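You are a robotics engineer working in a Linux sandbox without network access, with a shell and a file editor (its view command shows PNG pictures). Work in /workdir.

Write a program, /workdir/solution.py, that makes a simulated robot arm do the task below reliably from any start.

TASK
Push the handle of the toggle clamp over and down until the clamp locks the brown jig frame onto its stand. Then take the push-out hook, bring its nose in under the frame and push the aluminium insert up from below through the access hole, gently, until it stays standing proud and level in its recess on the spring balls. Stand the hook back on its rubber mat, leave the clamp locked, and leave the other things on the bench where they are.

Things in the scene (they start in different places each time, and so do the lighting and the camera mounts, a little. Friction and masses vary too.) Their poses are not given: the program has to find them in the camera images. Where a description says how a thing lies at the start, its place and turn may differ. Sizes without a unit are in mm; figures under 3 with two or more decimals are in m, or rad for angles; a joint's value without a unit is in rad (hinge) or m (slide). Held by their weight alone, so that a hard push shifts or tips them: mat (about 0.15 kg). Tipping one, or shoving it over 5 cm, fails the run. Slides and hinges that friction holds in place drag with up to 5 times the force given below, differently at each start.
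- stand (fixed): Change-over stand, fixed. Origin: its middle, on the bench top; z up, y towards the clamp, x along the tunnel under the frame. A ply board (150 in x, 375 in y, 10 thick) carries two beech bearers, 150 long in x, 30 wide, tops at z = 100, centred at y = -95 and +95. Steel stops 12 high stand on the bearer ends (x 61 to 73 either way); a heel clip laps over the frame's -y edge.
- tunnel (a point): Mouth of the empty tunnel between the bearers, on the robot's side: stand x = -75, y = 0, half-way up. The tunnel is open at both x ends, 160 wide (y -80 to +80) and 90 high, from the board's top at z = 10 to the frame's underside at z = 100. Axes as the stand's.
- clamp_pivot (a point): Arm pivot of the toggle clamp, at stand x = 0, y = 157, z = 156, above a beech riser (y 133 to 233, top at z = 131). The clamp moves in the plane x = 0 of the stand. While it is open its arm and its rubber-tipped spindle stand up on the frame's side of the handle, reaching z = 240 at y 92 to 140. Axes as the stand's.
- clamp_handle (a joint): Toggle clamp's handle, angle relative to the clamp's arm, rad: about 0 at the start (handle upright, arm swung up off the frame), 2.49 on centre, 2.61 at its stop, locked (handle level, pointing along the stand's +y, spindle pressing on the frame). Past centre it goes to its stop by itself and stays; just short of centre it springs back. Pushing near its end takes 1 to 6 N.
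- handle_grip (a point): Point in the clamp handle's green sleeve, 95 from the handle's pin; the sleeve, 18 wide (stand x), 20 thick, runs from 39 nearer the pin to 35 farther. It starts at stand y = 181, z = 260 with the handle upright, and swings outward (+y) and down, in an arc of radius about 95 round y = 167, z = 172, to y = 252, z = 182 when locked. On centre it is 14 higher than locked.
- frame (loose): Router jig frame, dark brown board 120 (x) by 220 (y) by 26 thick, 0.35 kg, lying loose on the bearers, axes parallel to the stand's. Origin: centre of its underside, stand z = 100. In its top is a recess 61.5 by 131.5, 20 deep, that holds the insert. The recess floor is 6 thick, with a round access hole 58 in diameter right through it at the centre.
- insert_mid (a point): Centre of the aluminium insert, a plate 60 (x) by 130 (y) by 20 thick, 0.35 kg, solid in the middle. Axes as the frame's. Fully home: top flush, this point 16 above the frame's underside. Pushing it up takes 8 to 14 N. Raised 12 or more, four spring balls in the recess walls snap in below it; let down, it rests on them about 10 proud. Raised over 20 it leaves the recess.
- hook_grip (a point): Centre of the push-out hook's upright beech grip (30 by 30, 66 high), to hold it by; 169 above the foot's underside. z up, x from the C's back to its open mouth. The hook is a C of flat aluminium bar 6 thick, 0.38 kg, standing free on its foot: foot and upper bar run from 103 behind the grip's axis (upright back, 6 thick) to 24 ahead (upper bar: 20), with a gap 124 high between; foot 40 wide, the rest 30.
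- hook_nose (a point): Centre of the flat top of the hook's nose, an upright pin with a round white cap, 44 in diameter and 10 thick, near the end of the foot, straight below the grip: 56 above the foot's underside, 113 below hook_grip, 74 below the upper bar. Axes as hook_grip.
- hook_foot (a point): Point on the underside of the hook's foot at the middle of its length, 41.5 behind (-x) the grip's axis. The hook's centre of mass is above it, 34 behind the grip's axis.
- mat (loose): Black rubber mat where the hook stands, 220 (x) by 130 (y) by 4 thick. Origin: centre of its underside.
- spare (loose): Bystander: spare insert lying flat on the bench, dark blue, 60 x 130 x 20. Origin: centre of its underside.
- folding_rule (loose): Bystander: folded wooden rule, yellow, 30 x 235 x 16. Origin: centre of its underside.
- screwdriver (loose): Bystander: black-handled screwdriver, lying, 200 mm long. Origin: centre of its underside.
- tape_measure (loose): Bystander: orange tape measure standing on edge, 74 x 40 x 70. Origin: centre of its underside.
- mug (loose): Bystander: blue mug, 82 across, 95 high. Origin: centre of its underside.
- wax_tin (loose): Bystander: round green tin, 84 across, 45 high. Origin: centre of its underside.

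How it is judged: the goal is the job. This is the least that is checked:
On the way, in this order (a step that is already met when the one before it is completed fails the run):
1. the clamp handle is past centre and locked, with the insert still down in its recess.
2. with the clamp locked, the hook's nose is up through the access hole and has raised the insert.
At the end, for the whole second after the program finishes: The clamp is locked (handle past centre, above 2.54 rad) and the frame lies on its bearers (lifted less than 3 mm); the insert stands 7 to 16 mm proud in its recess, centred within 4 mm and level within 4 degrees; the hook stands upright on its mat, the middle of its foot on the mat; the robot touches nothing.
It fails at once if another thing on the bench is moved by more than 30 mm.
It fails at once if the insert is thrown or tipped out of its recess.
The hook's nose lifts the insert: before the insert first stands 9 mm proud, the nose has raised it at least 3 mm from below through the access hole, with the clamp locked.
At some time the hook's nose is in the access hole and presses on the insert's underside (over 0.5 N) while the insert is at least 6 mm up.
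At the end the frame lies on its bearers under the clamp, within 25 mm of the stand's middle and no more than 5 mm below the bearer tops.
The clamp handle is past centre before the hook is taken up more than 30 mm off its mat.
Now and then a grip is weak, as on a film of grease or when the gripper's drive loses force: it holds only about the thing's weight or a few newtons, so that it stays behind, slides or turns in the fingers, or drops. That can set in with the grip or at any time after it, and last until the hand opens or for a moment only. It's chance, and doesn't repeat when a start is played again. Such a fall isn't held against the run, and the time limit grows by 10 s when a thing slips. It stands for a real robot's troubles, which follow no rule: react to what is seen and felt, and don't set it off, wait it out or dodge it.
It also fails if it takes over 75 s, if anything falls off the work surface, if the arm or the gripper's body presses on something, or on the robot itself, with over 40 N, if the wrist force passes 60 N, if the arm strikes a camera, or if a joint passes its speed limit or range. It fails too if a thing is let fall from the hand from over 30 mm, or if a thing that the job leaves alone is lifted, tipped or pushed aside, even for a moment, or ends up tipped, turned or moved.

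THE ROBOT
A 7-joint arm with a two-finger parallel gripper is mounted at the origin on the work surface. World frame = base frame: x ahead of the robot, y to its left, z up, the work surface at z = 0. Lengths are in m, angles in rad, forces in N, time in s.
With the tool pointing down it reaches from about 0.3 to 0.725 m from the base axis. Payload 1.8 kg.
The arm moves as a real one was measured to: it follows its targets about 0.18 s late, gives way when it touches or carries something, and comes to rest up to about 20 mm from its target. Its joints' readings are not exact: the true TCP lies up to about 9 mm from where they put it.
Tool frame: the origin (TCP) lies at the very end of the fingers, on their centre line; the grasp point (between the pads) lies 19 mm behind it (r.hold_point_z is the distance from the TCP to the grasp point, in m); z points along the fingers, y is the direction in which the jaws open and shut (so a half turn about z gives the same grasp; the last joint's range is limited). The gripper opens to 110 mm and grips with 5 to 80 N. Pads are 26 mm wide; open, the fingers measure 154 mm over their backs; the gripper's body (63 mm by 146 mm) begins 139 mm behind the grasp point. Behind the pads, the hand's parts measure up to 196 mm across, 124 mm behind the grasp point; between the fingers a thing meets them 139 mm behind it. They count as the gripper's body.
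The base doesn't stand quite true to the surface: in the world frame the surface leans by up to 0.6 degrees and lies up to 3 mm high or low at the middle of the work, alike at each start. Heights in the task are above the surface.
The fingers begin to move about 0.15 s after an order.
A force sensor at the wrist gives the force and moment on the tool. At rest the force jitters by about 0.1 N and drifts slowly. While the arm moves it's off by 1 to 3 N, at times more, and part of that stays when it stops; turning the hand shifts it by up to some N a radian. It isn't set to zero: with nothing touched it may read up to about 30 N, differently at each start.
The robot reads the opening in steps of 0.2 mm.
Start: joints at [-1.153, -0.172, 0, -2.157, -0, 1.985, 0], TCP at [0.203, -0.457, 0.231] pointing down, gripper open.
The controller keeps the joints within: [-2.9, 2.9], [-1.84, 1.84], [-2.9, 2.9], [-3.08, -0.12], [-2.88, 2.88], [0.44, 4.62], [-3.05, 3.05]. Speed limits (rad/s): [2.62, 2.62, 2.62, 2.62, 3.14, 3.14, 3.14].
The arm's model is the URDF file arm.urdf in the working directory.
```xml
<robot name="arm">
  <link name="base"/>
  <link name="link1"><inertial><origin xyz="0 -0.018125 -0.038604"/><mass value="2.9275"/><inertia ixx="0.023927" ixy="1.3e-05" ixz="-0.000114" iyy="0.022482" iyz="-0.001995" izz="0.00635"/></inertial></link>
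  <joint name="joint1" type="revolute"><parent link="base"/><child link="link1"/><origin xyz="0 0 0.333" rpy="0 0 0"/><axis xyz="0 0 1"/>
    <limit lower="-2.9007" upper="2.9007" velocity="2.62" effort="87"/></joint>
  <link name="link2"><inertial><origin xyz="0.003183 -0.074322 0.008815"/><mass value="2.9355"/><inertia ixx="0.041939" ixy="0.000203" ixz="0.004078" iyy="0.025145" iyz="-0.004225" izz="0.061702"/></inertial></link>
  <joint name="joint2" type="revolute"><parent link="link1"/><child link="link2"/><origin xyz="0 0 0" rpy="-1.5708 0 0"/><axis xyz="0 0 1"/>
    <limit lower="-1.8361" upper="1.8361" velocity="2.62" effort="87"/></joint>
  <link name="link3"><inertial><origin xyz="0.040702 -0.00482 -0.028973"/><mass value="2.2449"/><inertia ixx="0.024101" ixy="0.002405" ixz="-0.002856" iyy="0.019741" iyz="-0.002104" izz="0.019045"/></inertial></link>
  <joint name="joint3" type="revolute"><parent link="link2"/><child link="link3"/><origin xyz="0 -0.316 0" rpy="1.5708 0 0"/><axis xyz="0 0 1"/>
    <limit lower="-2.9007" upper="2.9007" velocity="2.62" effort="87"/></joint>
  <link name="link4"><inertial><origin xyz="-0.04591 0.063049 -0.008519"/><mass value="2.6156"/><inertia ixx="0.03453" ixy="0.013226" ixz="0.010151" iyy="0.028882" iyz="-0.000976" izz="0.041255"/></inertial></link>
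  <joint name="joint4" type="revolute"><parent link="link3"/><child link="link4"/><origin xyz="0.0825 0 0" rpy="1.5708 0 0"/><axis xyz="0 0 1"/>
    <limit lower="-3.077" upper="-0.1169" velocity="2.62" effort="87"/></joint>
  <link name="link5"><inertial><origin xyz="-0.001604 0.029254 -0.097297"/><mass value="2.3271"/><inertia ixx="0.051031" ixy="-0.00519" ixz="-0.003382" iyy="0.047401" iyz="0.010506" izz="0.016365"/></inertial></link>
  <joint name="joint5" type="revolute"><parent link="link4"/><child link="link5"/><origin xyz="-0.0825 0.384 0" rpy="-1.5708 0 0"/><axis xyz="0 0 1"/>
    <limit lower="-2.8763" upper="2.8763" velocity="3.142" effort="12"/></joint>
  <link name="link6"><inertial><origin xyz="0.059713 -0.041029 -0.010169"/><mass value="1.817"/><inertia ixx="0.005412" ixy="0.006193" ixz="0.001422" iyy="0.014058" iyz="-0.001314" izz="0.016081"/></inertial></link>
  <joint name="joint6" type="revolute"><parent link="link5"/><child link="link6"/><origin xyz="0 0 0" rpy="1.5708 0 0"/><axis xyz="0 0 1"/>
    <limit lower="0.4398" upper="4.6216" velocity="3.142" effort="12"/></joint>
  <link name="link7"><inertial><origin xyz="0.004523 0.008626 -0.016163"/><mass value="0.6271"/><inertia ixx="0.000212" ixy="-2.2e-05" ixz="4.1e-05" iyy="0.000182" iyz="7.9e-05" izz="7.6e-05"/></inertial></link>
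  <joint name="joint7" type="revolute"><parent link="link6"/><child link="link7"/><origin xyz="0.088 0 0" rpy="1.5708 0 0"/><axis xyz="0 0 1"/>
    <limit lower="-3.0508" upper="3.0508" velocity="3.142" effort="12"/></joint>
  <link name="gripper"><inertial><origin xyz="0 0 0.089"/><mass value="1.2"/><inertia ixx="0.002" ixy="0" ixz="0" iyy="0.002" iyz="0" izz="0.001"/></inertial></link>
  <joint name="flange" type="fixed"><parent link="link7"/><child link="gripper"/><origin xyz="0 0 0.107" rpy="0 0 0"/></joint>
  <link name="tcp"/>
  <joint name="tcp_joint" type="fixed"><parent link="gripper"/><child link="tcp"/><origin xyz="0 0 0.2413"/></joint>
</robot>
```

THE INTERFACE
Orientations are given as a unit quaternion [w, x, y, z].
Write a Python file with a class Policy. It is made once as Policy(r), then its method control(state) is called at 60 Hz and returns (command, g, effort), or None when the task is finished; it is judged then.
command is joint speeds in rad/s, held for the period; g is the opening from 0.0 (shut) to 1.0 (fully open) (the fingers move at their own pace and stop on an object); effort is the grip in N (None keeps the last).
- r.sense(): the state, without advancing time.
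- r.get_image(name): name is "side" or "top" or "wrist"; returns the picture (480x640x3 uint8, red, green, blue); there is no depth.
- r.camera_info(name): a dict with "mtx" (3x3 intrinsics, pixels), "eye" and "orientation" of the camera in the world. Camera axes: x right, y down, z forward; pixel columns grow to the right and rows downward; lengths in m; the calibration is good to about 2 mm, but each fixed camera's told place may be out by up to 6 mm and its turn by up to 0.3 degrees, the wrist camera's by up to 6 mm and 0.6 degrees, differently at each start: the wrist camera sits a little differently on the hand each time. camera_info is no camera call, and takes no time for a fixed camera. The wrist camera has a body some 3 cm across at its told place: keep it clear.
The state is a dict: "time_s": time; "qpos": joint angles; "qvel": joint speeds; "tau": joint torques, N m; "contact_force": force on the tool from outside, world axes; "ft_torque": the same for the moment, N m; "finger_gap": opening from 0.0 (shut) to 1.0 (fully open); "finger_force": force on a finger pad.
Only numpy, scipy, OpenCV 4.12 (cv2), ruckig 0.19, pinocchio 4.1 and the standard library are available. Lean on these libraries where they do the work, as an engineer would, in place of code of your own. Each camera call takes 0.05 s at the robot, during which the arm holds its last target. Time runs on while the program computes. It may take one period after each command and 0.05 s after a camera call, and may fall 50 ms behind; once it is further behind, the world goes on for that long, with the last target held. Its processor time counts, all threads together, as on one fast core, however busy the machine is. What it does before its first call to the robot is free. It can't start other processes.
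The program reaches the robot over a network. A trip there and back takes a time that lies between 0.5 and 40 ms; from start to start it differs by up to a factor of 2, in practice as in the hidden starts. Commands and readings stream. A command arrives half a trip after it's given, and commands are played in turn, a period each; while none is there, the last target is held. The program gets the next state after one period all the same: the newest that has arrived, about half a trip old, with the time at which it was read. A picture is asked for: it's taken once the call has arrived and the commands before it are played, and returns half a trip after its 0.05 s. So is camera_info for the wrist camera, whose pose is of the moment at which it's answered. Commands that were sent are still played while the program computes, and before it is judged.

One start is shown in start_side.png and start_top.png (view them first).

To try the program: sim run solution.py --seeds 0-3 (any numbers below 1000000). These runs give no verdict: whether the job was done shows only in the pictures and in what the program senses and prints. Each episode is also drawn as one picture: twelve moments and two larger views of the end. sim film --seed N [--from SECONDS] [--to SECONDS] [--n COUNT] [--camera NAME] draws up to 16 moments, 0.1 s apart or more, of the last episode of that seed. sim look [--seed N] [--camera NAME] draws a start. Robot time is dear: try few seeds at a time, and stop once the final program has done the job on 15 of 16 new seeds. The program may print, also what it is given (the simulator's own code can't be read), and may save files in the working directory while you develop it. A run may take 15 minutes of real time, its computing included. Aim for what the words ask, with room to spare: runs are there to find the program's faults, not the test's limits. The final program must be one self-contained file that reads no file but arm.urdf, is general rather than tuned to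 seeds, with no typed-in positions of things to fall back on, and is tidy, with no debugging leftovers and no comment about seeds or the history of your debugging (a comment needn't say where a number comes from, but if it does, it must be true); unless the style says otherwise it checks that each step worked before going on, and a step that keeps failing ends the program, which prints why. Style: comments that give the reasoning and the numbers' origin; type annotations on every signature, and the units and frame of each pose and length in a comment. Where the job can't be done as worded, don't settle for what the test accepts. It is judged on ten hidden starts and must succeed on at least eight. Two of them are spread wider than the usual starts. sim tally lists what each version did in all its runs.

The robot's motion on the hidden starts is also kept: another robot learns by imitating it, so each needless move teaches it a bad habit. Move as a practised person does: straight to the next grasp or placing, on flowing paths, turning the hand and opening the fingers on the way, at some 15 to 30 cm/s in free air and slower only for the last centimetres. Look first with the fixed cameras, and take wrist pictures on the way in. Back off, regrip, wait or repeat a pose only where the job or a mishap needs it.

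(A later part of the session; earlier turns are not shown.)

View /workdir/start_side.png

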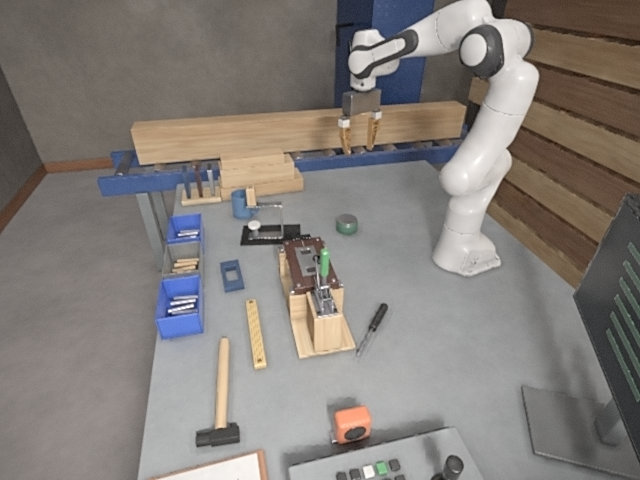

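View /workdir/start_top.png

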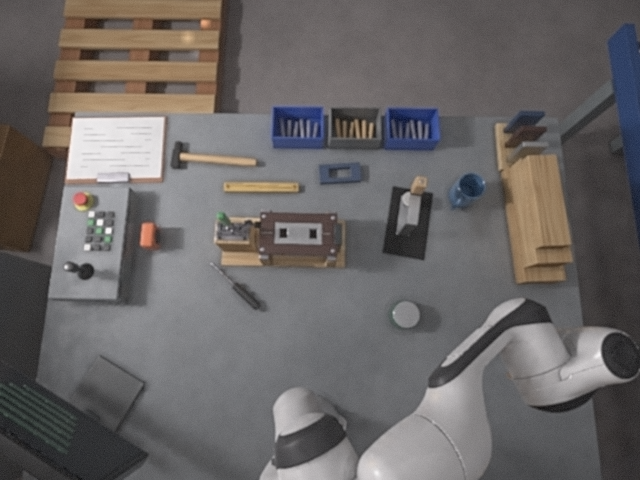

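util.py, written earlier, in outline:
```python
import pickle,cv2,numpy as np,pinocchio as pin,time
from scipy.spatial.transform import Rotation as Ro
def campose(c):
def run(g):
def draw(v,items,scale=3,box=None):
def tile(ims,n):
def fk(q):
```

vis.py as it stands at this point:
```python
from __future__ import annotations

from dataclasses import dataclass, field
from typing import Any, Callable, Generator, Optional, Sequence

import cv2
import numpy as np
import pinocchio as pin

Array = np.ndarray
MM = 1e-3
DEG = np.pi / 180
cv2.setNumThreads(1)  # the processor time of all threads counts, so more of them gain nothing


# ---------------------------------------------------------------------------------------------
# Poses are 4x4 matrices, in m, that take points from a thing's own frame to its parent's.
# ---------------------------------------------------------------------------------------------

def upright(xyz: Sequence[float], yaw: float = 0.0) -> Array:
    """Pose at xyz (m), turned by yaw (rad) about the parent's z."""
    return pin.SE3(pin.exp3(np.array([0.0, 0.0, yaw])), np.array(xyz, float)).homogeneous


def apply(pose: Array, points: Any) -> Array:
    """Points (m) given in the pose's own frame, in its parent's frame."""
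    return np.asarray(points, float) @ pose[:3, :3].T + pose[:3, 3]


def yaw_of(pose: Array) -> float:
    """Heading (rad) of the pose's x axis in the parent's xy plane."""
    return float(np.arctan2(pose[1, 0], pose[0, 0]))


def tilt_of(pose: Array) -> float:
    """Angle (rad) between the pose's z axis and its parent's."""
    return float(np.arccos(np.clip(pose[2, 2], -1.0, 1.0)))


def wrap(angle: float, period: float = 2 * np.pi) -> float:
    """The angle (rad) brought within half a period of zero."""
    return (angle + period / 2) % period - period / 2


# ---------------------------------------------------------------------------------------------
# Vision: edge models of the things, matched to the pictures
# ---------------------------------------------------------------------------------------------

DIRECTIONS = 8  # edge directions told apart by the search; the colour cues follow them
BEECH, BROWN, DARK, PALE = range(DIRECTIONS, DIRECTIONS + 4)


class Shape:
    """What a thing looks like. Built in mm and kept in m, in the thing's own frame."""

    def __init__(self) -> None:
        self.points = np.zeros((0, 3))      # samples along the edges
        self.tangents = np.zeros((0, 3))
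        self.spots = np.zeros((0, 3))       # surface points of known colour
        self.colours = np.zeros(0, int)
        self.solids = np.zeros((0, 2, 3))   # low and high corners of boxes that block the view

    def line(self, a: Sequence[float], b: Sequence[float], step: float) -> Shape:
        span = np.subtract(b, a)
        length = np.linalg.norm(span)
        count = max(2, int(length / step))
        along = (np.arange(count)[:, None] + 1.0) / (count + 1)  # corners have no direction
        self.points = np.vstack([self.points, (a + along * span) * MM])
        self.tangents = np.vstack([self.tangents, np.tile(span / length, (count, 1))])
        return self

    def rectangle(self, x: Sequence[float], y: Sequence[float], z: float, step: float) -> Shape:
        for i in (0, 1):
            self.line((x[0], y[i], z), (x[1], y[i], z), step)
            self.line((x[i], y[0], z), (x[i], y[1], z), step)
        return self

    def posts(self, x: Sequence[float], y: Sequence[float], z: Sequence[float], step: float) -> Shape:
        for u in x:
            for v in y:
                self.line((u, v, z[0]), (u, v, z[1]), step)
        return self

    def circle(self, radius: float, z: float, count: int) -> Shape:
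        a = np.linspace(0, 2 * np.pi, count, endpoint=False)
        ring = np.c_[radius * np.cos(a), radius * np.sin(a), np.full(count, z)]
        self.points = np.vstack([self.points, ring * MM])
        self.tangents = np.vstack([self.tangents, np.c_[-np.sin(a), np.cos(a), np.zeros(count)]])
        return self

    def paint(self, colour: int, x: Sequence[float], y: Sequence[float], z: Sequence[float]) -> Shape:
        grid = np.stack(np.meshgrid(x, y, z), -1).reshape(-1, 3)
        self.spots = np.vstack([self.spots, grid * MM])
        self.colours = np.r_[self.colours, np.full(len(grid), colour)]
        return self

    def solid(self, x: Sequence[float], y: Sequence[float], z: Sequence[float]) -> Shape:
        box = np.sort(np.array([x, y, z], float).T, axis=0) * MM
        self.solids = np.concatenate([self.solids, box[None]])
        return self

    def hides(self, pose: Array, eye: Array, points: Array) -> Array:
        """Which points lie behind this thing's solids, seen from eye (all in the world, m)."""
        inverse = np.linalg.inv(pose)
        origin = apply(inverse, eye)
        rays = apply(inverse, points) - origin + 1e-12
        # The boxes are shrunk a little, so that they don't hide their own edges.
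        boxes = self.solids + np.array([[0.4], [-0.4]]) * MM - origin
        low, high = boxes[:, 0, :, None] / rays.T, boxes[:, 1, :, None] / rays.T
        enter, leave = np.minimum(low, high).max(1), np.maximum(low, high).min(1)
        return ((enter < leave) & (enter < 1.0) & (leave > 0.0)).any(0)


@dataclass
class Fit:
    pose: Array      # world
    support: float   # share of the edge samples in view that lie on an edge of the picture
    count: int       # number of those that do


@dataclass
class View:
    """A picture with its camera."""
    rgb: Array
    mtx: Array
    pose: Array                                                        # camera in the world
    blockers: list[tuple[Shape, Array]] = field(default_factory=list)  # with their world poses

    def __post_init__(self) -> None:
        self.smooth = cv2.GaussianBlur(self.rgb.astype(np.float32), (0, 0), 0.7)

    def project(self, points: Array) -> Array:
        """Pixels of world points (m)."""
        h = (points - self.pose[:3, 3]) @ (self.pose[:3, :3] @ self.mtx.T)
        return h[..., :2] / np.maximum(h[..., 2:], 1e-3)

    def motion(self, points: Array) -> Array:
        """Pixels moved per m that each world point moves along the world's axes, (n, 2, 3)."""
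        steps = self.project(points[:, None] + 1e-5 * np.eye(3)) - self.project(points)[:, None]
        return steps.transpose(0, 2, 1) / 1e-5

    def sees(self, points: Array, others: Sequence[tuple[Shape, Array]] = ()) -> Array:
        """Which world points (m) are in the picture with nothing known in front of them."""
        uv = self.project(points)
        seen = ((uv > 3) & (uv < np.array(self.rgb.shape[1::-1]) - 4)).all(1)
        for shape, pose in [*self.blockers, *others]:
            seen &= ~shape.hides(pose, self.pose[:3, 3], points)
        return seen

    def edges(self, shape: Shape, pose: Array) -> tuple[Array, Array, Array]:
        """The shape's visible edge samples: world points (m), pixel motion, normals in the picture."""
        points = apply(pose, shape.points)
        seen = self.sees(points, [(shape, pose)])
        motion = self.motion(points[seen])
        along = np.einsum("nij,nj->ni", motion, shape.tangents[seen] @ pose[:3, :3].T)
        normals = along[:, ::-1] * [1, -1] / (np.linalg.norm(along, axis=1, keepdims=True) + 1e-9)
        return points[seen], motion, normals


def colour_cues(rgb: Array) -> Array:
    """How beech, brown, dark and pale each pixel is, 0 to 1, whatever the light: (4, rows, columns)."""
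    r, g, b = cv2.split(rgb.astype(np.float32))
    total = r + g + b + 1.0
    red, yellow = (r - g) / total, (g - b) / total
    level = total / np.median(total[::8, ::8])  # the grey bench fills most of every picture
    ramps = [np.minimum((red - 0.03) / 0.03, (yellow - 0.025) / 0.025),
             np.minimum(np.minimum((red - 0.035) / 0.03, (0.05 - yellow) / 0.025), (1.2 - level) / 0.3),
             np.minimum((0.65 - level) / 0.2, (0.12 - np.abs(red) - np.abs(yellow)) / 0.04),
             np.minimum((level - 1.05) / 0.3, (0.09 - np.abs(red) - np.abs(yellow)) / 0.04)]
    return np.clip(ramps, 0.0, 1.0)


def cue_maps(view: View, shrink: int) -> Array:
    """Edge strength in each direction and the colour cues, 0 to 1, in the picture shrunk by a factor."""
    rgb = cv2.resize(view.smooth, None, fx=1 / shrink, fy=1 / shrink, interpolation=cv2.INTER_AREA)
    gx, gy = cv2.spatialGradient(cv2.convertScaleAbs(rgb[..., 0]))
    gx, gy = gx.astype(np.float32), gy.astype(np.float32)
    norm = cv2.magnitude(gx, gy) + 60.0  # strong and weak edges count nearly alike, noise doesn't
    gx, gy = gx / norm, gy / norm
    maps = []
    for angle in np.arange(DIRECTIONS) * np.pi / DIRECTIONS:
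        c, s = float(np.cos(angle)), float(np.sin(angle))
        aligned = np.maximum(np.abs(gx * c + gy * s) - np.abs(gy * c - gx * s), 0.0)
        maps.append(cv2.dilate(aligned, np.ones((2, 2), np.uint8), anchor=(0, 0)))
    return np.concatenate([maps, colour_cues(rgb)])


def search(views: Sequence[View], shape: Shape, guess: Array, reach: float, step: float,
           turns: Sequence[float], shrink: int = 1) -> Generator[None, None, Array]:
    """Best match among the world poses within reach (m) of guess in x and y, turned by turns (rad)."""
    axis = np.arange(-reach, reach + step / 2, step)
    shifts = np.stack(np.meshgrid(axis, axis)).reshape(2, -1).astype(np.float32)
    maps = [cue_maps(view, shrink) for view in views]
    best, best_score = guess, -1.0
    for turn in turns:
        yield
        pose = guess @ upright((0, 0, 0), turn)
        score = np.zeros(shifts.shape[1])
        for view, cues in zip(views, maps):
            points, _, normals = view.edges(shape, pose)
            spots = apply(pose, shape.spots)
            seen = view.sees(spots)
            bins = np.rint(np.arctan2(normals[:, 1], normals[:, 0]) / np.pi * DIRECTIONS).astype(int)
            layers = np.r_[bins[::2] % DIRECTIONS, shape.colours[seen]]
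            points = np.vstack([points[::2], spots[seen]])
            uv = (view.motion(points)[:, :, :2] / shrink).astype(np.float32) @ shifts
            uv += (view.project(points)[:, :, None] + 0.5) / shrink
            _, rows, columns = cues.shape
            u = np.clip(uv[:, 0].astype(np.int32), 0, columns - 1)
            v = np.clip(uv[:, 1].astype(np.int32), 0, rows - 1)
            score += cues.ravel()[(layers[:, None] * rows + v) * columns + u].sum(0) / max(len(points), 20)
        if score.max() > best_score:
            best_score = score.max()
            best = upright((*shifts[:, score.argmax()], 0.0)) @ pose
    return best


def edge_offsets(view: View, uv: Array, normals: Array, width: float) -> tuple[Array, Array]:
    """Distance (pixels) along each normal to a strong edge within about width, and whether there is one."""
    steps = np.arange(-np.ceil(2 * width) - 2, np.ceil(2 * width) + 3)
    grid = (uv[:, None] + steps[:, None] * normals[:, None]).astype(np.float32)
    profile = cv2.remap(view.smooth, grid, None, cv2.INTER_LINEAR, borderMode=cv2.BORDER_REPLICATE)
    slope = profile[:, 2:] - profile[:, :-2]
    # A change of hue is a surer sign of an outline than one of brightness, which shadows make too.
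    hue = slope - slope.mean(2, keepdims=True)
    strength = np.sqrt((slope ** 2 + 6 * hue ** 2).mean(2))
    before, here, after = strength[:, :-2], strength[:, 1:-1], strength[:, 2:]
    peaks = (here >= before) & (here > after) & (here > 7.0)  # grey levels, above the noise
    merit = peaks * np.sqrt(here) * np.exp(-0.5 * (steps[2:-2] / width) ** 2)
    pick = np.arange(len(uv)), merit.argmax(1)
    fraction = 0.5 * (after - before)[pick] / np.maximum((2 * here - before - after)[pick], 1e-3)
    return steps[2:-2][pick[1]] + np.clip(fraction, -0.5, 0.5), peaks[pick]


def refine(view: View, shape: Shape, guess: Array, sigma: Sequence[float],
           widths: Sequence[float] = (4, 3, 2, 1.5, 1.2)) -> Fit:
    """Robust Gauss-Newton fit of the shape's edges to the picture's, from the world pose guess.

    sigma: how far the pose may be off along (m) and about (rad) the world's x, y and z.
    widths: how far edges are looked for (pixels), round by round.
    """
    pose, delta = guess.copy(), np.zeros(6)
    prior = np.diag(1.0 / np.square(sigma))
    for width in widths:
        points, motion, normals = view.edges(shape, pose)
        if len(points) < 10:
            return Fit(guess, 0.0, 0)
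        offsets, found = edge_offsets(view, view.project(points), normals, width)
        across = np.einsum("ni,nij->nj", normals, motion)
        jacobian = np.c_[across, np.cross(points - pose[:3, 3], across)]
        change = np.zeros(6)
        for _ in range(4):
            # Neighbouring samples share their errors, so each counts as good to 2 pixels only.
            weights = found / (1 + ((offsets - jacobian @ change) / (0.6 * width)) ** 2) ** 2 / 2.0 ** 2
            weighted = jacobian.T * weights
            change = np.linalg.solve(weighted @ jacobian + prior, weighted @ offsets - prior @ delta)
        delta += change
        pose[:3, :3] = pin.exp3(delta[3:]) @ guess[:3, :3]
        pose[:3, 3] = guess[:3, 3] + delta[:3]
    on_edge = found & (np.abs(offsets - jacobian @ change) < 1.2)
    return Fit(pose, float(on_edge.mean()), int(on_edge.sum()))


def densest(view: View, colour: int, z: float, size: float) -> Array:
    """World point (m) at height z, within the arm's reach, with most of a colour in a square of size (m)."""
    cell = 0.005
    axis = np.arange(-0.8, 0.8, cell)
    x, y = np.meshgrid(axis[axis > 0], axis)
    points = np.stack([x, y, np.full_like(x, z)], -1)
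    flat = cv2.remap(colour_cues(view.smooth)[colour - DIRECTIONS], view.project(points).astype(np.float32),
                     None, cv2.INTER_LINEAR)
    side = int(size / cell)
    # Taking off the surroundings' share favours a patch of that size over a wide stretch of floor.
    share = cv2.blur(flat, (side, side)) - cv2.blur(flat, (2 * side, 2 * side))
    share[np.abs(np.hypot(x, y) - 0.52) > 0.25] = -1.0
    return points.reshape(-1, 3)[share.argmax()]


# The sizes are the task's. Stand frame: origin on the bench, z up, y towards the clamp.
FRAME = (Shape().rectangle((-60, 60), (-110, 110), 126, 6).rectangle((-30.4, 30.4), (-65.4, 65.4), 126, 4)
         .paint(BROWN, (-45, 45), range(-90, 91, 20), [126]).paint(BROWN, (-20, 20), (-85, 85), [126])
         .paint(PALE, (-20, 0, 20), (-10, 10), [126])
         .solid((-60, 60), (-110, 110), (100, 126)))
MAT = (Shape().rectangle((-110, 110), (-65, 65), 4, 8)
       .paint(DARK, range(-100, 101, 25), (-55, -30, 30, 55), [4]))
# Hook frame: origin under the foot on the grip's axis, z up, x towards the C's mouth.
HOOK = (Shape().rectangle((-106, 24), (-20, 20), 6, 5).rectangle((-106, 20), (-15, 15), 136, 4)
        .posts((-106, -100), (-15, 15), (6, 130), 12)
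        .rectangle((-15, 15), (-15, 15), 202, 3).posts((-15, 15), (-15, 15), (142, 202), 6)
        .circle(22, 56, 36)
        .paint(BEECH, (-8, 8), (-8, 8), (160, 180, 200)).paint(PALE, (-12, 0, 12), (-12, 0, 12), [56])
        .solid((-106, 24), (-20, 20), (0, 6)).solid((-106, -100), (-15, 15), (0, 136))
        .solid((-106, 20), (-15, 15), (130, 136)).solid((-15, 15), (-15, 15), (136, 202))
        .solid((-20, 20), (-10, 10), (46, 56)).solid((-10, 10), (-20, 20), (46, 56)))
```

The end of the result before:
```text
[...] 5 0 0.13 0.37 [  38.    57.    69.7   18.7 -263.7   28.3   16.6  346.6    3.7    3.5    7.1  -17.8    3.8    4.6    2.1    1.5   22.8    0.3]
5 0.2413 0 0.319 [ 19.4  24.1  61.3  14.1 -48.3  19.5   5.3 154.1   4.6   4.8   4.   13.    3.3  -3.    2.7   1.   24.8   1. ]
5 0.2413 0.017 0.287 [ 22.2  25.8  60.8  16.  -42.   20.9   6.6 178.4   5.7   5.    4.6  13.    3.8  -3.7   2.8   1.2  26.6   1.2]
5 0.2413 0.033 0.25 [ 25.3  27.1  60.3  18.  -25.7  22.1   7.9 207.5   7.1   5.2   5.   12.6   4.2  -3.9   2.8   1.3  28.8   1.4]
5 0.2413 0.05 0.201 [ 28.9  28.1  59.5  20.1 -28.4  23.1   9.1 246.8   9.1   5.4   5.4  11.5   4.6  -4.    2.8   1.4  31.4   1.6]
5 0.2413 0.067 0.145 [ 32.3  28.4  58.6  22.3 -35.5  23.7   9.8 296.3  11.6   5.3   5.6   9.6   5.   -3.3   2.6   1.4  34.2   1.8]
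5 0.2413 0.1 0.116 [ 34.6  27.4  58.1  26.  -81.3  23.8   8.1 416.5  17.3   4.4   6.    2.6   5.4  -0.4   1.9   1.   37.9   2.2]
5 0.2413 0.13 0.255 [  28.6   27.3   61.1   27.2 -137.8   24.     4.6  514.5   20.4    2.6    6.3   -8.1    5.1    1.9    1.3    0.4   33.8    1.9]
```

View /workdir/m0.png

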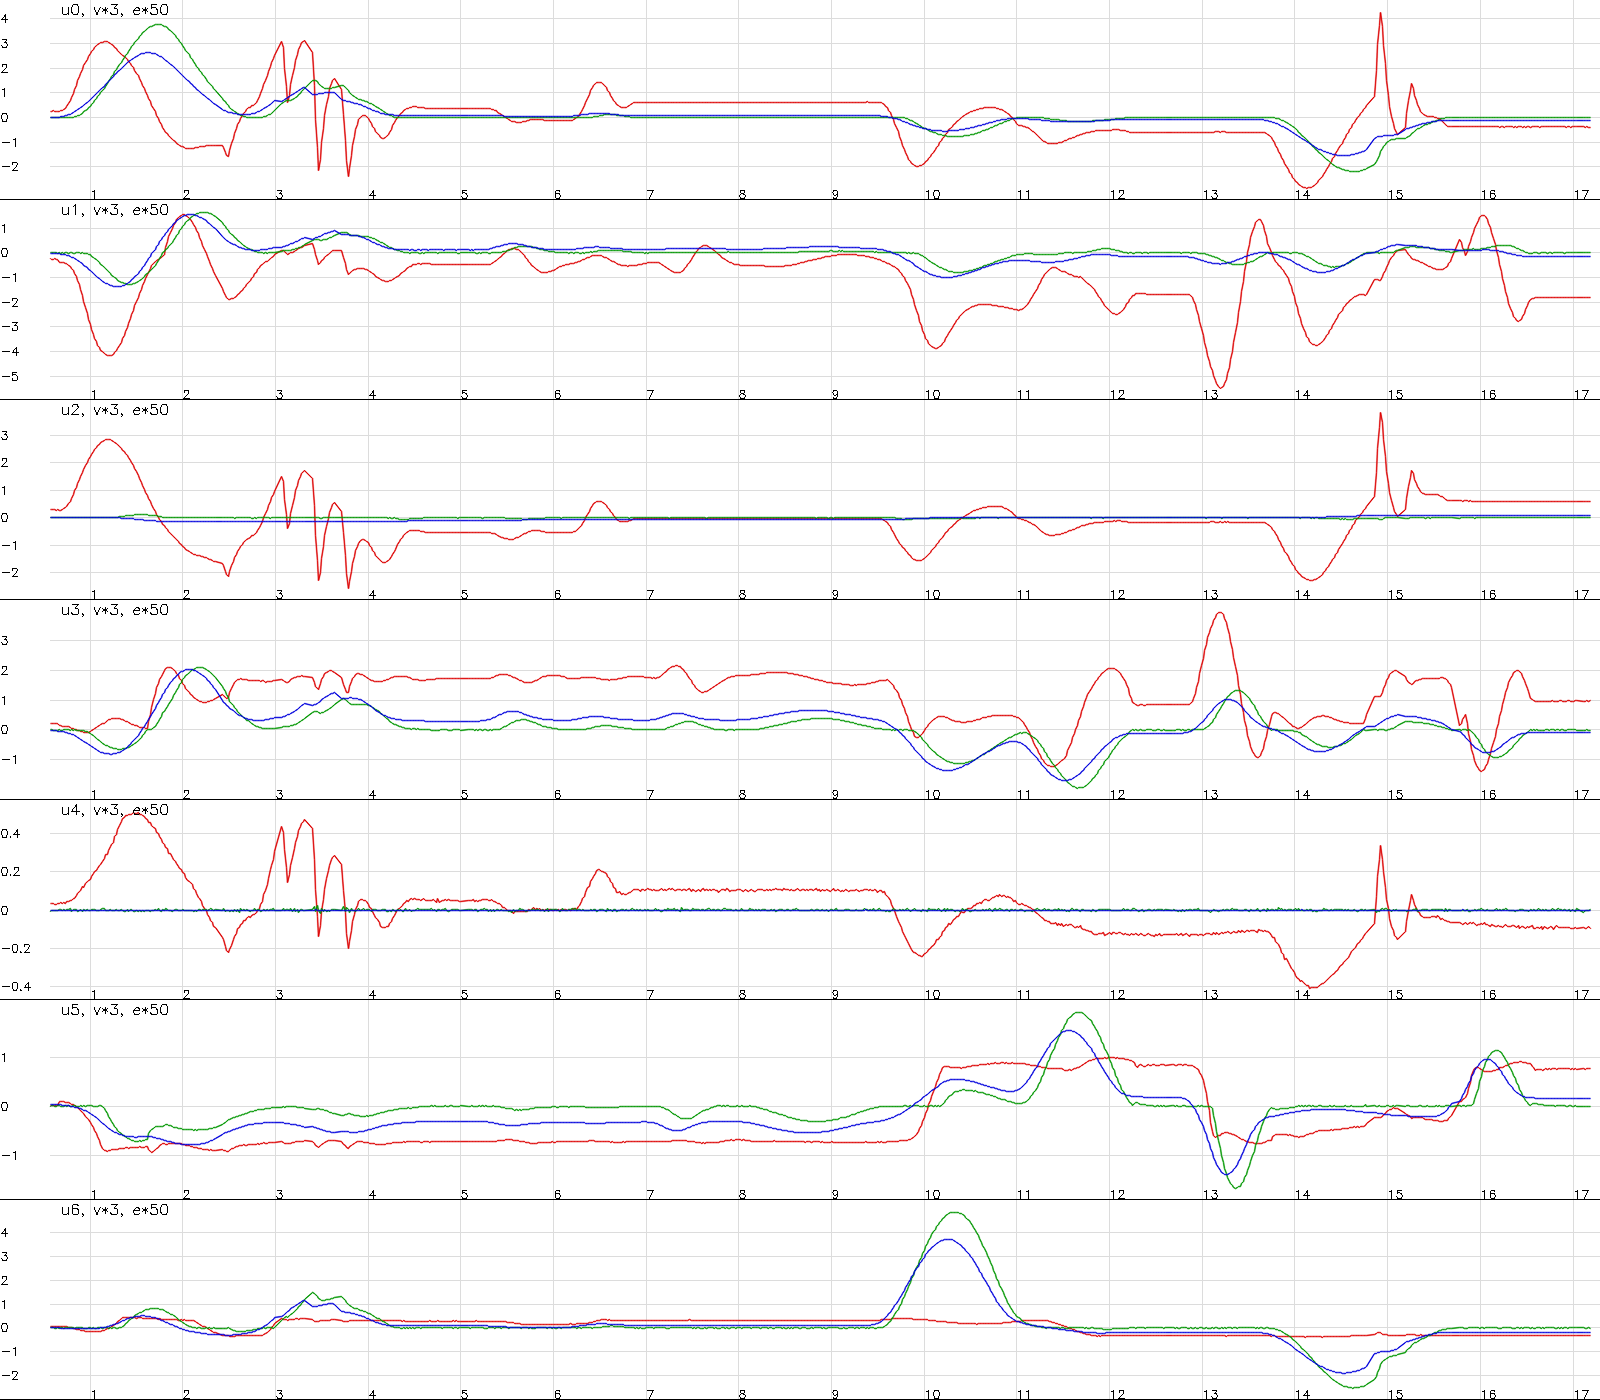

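```bash
cd /workdir; cat > a6.py <<'E'
from util import *
from scipy.signal import savgol_filter as sg, lfilter
KQ=np.array([40,30,50,25,35,25,10.]);KX=np.array([400]*3+[15]*3);DQ=np.array([4,6,5,5,3,2,1.]);DX=np.array([37]*3+[2]*3)
GID=M.getFrameId('gripper')
for sd in (1,5):
  D=pickle.load(open(f'd/id{sd}.pkl','rb'));L=D['log']
  t=np.array([l[0]['time_s'] for l in L]);q=np.array([l[0]['qpos'] for l in L]);qt=np.array([l[1] for l in L]);v=np.array([l[0]['qvel'] for l in L]);tau=np.array([l[0]['tau'] for l in L])
  tt=np.arange(t[0],t[-1],1/120);I=lambda y,d=0:np.array([np.interp(tt-d,t,y[:,k]) for k in range(7)]).T
  qi,vi,ti=I(q),I(v),I(tau);a=sg(vi,15,2,deriv=1,delta=1/120,axis=0)
  g=np.array([pin.rnea(M,DD,x,y,0*y).copy() for x,y in zip(qi,vi)]);J=np.array([pin.computeFrameJacobian(M,DD,x,GID,pin.LOCAL_WORLD_ALIGNED) for x in qi])
  K=np.diag(KQ)+np.einsum('nij,i,nik->njk',J,KX,J);Dm=np.diag(DQ)+np.einsum('nij,i,nik->njk',J,DX,J)
  res=[]
  for dl in np.arange(0,.12,.008):
   for T in (.001,.02,.04,.06,.08):
    al=1-np.exp(-1/120/T);x=I(qt,dl);x=lfilter([al],[1,al-1],x-x[0],axis=0)+x[0]
    r=ti-g-np.einsum('njk,nk->nj',K,x-qi)+np.einsum('njk,nk->nj',Dm,vi);res.append((round((r-r.mean(0)).std(),4),dl,T,r.mean(0)))
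  for r in sorted(res,key=lambda r:r[0])[:4]:print(r)
  fr=ti-np.array([pin.rnea(M,DD,x,y,z).copy() for x,y,z in zip(qi,vi,a)])
  for k in range(7):
    m=np.abs(vi[:,k])>.015
    if m.sum()<30: continue
    A=np.c_[np.sign(vi[:,k]),vi[:,k],a[:,k],np.ones(len(tt))][m];w=np.linalg.lstsq(A,fr[m,k],rcond=None)[0];print(k,w,(A@w-fr[m,k]).std())
plot(tt,[('fr%d, v*3'%k,np.c_[fr[:,k],vi[:,k]*3]) for k in range(7)],'m0.png')
E
python3 a6.py
```

View /workdir/m0.png

```text
(np.float64(0.1723), np.float64(0.056), 0.06, array([ 0.1353, -0.0896,  0.1482,  0.3139,  0.0443,  0.0548,  0.064 ]))
(np.float64(0.1728), np.float64(0.07200000000000001), 0.04, array([ 0.1293, -0.0937,  0.1448,  0.3121,  0.0443,  0.0544,  0.0588]))
(np.float64(0.1928), np.float64(0.096), 0.02, array([ 0.1317, -0.0903,  0.1453,  0.3175,  0.0431,  0.0561,  0.0642]))
(np.float64(0.2006), np.float64(0.112), 0.001, array([ 0.1311, -0.0906,  0.1449,  0.3178,  0.043 ,  0.0562,  0.0641]))
0 [ 0.7731 -0.5427  0.141   0.0463] 0.18654861606359163
1 [ 0.9808  0.3992  0.1577 -1.4133] 0.17184133917682054
2 [ 0.5704 -8.5858  1.0719  0.1431] 0.11780032981491384
3 [ 0.7353 -0.2044  0.073   0.973 ] 0.09357880174232366
5 [0.7418 0.1112 0.0505 0.0078] 0.046417068913062756
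6 [ 0.3347 -0.0725  0.0296  0.0026] 0.029535781156115676
(np.float64(0.1741), np.float64(0.064), 0.04, array([ 0.0368, -0.0298,  0.089 ,  0.3038,  0.0391,  0.056 ,  0.0598]))
(np.float64(0.1837), np.float64(0.048), 0.06, array([ 0.0518, -0.027 ,  0.0992,  0.3044,  0.04  ,  0.0562,  0.0636]))
(np.float64(0.1991), np.float64(0.024), 0.08, array([ 0.0392, -0.0293,  0.0908,  0.3004,  0.0407,  0.0546,  0.0597]))
(np.float64(0.2072), np.float64(0.088), 0.02, array([ 0.0508, -0.0272,  0.0984,  0.3068,  0.039 ,  0.0572,  0.0638]))
0 [ 0.7617 -0.4027  0.1382  0.0657] 0.16677879142733504
1 [ 1.0353 -0.0598  0.1326 -1.3363] 0.19447738250622798
2 [ 0.618  -4.4215  0.3854  0.0581] 0.11996987507652287
3 [ 0.7586 -0.2611  0.0806  0.9995] 0.08418470631985073
5 [ 0.7774 -0.0113  0.0491  0.0529] 0.04447652335713816
6 [ 0.3485 -0.0685  0.032  -0.0029] 0.026680387884742376
```

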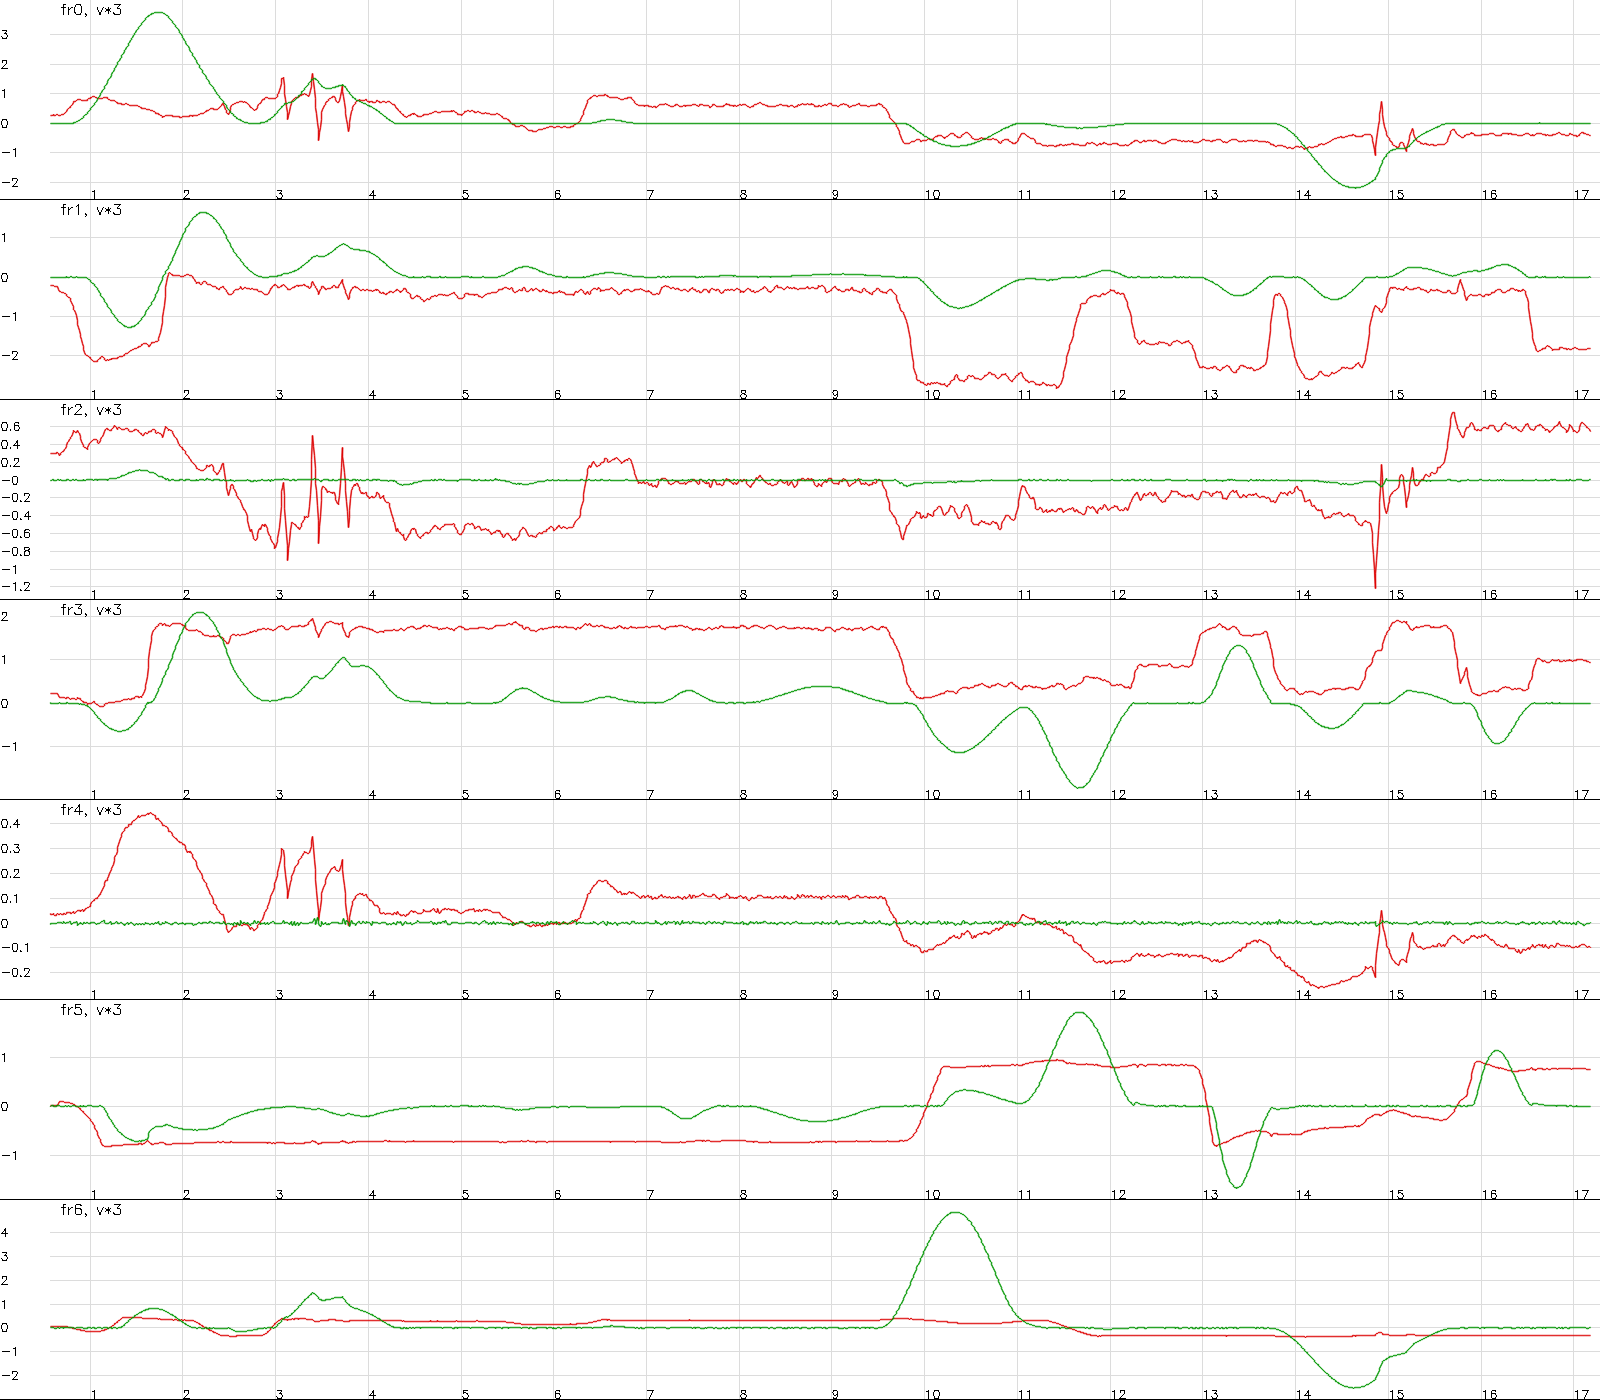

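```bash
cd /workdir; cat > mot.py <<'E'


# ---------------------------------------------------------------------------------------------
# Motion. A hand pose is [x, y, z, yaw]: the TCP in the world (m) and the heading of the tool's
# x axis (rad), with the fingers pointing down.
# ---------------------------------------------------------------------------------------------

PERIOD = 1 / 60
# The arm's own controller, fitted to its torque readings in free motion: springs and dampers at
# the joints (N m/rad, N m s/rad) and at the flange (N/m, N m/rad; N s/m, N m s/rad).
JOINT_SPRING = np.diag([40.0, 30.0, 50.0, 25.0, 35.0, 25.0, 10.0])
JOINT_DAMPER = np.diag([4.0, 6.0, 5.0, 5.0, 3.0, 2.0, 1.0])
FLANGE_SPRING = np.diag([400.0] * 3 + [15.0] * 3)
FLANGE_DAMPER = np.diag([37.0] * 3 + [2.0] * 3)
# Joint friction (N m), about 85 % of what the same readings show: too much would make it hunt.
FRICTION = np.array([0.6, 0.85, 0.45, 0.63, 0.5, 0.63, 0.28])
ROTOR_INERTIA = np.array([0.14, 0.14, 0.14, 0.08, 0.05, 0.05, 0.03])  # kg m^2, from the same fit
LATENCY = 0.11     # s from a command to its torque in the readings
TRIM_RATE = 2.5    # 1/s; the integral gain that this latency leaves well damped
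JOINT_LOW = np.array([-2.9, -1.84, -2.9, -3.08, -2.88, 0.44, -3.05]) + 0.05
JOINT_HIGH = np.array([2.9, 1.84, 2.9, -0.12, 2.88, 4.62, 3.05]) - 0.05
JOINT_SPEED = 0.8 * np.array([2.62] * 4 + [3.14] * 3)
FINGERS_DOWN = np.diag([1.0, -1.0, -1.0, 1.0])


def tool_pose(hand: Array) -> Array:
    """World pose of the tool for a hand pose. Far out it leans, so that the elbow stays bent."""
    x, y, z, yaw = hand
    radius = np.hypot(x, y)
    # From the URDF: the wrist lies 0.088 m inside the TCP and 0.348 m above it, the shoulder at
    # z = 0.333 m, and the straight arm spans 0.719 m between them.
    span = np.hypot(radius - 0.088, z + 0.348 - 0.333)
    excess = 0.005 * np.logaddexp(0.0, (span - 0.69) / 0.005)
    pose = upright((x, y, z), yaw) @ FINGERS_DOWN
    pose[:3, :3] = pin.exp3(np.array([y, -x, 0.0]) / radius * excess / 0.28) @ pose[:3, :3]
    return pose


class Path:
    """The planned hand pose over time: a sum of minimum-jerk strokes.

    Strokes that overlap round off the corners, and a correction is just one more stroke.
    """

    def __init__(self, hand: Array) -> None:
        self.base = np.array(hand, float)
        self.goal = self.base.copy()
        self.strokes: list[tuple[float, float, Callable[[float], Array]]] = []

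    def add(self, start: float, duration: float, curve: Callable[[float], Array]) -> None:
        """Add a stroke; curve maps progress, 0 to 1, to the change of the hand pose. Times in s."""
        for stroke in [s for s in self.strokes if s[0] + s[1] < start - 1.0]:
            self.base = self.base + stroke[2](1.0)
            self.strokes.remove(stroke)
        self.strokes.append((start, duration, curve))
        self.goal = self.goal + curve(1.0)

    def end(self) -> float:
        return max((start + duration for start, duration, _ in self.strokes), default=0.0)

    def at(self, time: float) -> Array:
        hand = self.base.copy()
        for start, duration, curve in self.strokes:
            u = min(max((time - start) / duration, 0.0), 1.0)
            hand += curve(u ** 3 * (10 - 15 * u + 6 * u * u))
        return hand


class Arm:
    """Makes the soft, sticky arm follow a Path, by leading its target by the torque that is needed."""

    def __init__(self) -> None:
        self.model = pin.buildModelFromUrdf("arm.urdf")
        self.model.armature[:] = ROTOR_INERTIA
        self.data = self.model.createData()
        self.tcp, self.flange = self.model.getFrameId("tcp"), self.model.getFrameId("gripper")

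    def start(self, state: dict) -> None:
        self.state, self.clock = state, state["time_s"]
        self.planned, self.target = state["qpos"].copy(), state["qpos"].copy()
        self.pose = self.forward(self.planned)             # tool in the world, as the joints read
        self.path = Path(np.r_[self.pose[:3, 3], yaw_of(self.pose)])
        self.history = deque([(self.clock, self.planned)], maxlen=30)
        self.trim, self.drag, self.lead = np.zeros(7), np.zeros(7), np.zeros(7)
        self.load = np.zeros(3)                            # force (N, world) that the tool is to exert

    def forward(self, q: Array) -> Array:
        pin.framesForwardKinematics(self.model, self.data, q)
        return self.data.oMf[self.tcp].homogeneous

    def jacobian(self, q: Array, frame: int) -> Array:
        return pin.computeFrameJacobian(self.model, self.data, q, frame, pin.LOCAL_WORLD_ALIGNED)

    def solve(self, hand: Array, q: Array) -> Array:
        """Joints for a hand pose near q's. Joint 3 stays put, which keeps the elbow up."""
        goal = tool_pose(hand)
        for _ in range(2):
            pose, jacobian = self.forward(q), self.jacobian(q, self.tcp)
            jacobian[:, 2] = 0.0
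            error = np.r_[goal[:3, 3] - pose[:3, 3], pin.log3(goal[:3, :3] @ pose[:3, :3].T)]
            q = q + jacobian.T @ np.linalg.solve(jacobian @ jacobian.T + 1e-6 * np.eye(6), error)
        return np.clip(q, JOINT_LOW, JOINT_HIGH)

    def read(self, state: dict) -> None:
        self.state, self.pose = state, self.forward(state["qpos"])

    def command(self) -> Array:
        """Joint speeds (rad/s) for the next period."""
        # Time lost on a picture is made up over a few periods.
        now = self.state["time_s"]
        self.clock += PERIOD + np.clip(0.25 * (now - self.clock - PERIOD), 0.0, PERIOD)
        h = 0.03
        q = self.planned = self.solve(self.path.at(self.clock), self.planned)
        before, after = (self.solve(self.path.at(self.clock + d), q) for d in (-h, h))
        speed, acceleration = (after - before) / (2 * h), (after - 2 * q + before) / h ** 2
        self.history.append((self.clock, q))
        times, plans = map(np.array, zip(*self.history))
        error = np.array([np.interp(now - LATENCY, times, plan) for plan in plans.T]) - self.state["qpos"]

        flange = self.jacobian(q, self.flange)
        spring = JOINT_SPRING + flange.T @ FLANGE_SPRING @ flange
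        damper = JOINT_DAMPER + flange.T @ FLANGE_DAMPER @ flange
        self.drag += 0.35 * (FRICTION * np.tanh((speed + 0.05 * acceleration + GE * error) / VS) - self.drag)
        self.trim += TRIM_RATE * PERIOD * spring @ np.clip(error, -0.03, 0.03)
        self.trim = np.clip(self.trim, -TRIM_LIMIT, TRIM_LIMIT)
        inertia = pin.rnea(self.model, self.data, q, speed, acceleration).copy()
        inertia -= pin.computeGeneralizedGravity(self.model, self.data, q)
        load = self.jacobian(q, self.tcp)[:3].T @ (self.load + [0.0, 0.0, SAG])
        self.lead = np.linalg.solve(spring, inertia + damper @ speed + self.drag + self.trim + load)
        wanted = np.clip(q + self.lead, JOINT_LOW, JOINT_HIGH)
        command = np.clip((wanted - self.target) / PERIOD, -JOINT_SPEED, JOINT_SPEED)
        self.target = self.target + command * PERIOD
        return command
GE=4.;VS=.015;SAG=2.3;TRIM_LIMIT=np.array([15,20,15,20,5,5,2.])
E
sed -i 's/^from dataclasses/from collections import deque\nfrom dataclasses/' vis.py
cat > a7.py <<'E'
from util import *
import sys
ns={'__name__':'__main__'};exec(open('vis.py').read()+open('mot.py').read(),ns);globals().update({k:v for k,v in ns.items() if k[0]!='_'})
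def sim(show=False,fs=1.,dl=8,**kw):
    ns.update(kw);a=Arm();m=a.model;d=m.createData()
    q=np.array([-1.153,-.172,0,-2.157,0,1.985,0]);v=np.zeros(7);tg=q.copy();tf=q.copy();t=0
    a.start(dict(time_s=0,qpos=q.copy()));fr=fs*np.array([.7,1,.55,.74,.7,.75,.33])
    W=[((.55,-.1,.3,0),0,2.2),((.55,.16,.27,0),1.6,1.4),((.55,.26,.19,0),2.8,1.2),((.55,.26,.29,0),4.3,.8),((.45,-.4,.28,-1.5),4.7,2.5),((.45,-.4,.15,-1.5),6.9,1),((.454,-.403,.15,-1.5),7.3,.5),((.45,-.4,.3,-1.5),8.7,1),((.42,0,.3,1.5),9.3,2.2),((.42,0,.18,1.5),11.2,1),((.55,0,.18,1.5),12,1.2),((.553,.003,.18,1.5),12.9,.4),((.553,.003,.215,1.5),13.5,1.5)]
    Q=deque([q.copy()]*dl);log=[];lam=np.zeros(7)
    for i in range(960):
        while W and W[0][1]<=t:
            g,t0,T=W.pop(0);dd=np.array(g)-a.path.goal;a.path.add(a.clock,T,lambda u,dd=dd:dd*u)
        a.read(dict(time_s=t,qpos=q.copy()));c=a.command()
        log.append((t,fk(q)[:3,3]-a.path.at(t-.11)[:3],np.degrees(pin.log3(fk(q)[:3,:3]@tool_pose(a.path.at(t-.11))[:3,:3].T)),c,v.copy()))
        for k in range(2):
          tg=tg+c/120;Q.append(tg);u=Q.popleft();tf+=(u-tf)*.19
          J=pin.computeFrameJacobian(m,d,q,a.flange,pin.LOCAL_WORLD_ALIGNED);K=JOINT_SPRING+J.T@FLANGE_SPRING@J;Dm=JOINT_DAMPER+J.T@FLANGE_DAMPER@J
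          Mm=pin.crba(m,d,q).copy();tau=K@(tf-q)-Dm@v-J[2]*2.4-(pin.nle(m,d,q,v).copy()-pin.computeGeneralizedGravity(m,d,q))
          A=np.linalg.inv(Mm+Dm/120)/120;vf=v+A@tau+A@lam
          for it in range(6):
            for j in range(7):
                n=np.clip(lam[j]-vf[j]/A[j,j],-fr[j],fr[j]);vf+=A[:,j]*(n-lam[j]);lam[j]=n
          v=vf;q=q+v/120
        t+=1/60
    t,e,r,c,v=[np.array(x) for x in zip(*log)]
    if show: plot(t,[('err',e*1e3),('rot',r),('cmd',c),('v',v)],'m0.png',H=260)
    return (np.linalg.norm(e,axis=1).mean()*1e3).round(2),(np.linalg.norm(e[790:],axis=1).mean()*1e3).round(2),np.abs(r).mean().round(3),np.abs(np.diff(c,axis=0)).mean().round(4)
if __name__=='__main__':
  for GE in (0,2,4,8):
    for TR in (1.5,2.5,3.5):
        print(GE,TR,[tuple(map(float,sim(fs=fs,dl=dl,GE=GE,TRIM_RATE=TR))) for fs,dl in((1,8),(1.25,10),(.8,10))])
  sim(True,GE=4,TRIM_RATE=2.5)
E
python3 a7.py
```

View /workdir/m0.png

```text
0 1.5 [(2.57, 1.49, 0.187, 0.0107), (2.28, 1.75, 0.182, 0.0108), (0.56, 0.84, 0.046, 0.0108)]
0 2.5 [(2.74, 2.63, 0.173, 0.0107), (2.36, 1.37, 0.178, 0.0108), (0.69, 1.04, 0.048, 0.0108)]
0 3.5 [(2.93, 2.96, 0.156, 0.0107), (2.86, 1.33, 0.154, 0.0109), (0.89, 1.53, 0.056, 0.0108)]
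2 1.5 [(2.45, 1.32, 0.167, 0.0105), (2.05, 1.47, 0.159, 0.0106), (0.54, 0.79, 0.045, 0.0109)]
2 2.5 [(2.35, 1.27, 0.143, 0.0104), (2.07, 0.91, 0.148, 0.0108), (0.65, 0.89, 0.046, 0.0109)]
2 3.5 [(2.35, 1.01, 0.126, 0.0104), (2.48, 0.9, 0.139, 0.011), (0.81, 1.16, 0.051, 0.0109)]
4 1.5 [(2.34, 1.04, 0.156, 0.0102), (1.98, 1.36, 0.152, 0.0105), (0.53, 0.71, 0.044, 0.0111)]
4 2.5 [(2.23, 1.03, 0.132, 0.0102), (2.05, 0.8, 0.141, 0.0109), (0.61, 0.74, 0.045, 0.0111)]
4 3.5 [(2.22, 0.91, 0.115, 0.0103), (2.47, 0.89, 0.137, 0.0114), (0.74, 0.88, 0.049, 0.0111)]
8 1.5 [(2.25, 0.83, 0.145, 0.01), (1.94, 1.16, 0.144, 0.0108), (0.46, 0.41, 0.04, 0.0116)]
8 2.5 [(2.13, 0.89, 0.12, 0.01), (2.09, 0.72, 0.134, 0.0114), (0.52, 0.46, 0.039, 0.0115)]
8 3.5 [(2.17, 0.85, 0.105, 0.0102), (2.63, 1.35, 0.137, 0.0125), (0.65, 0.61, 0.041, 0.0115)]
```

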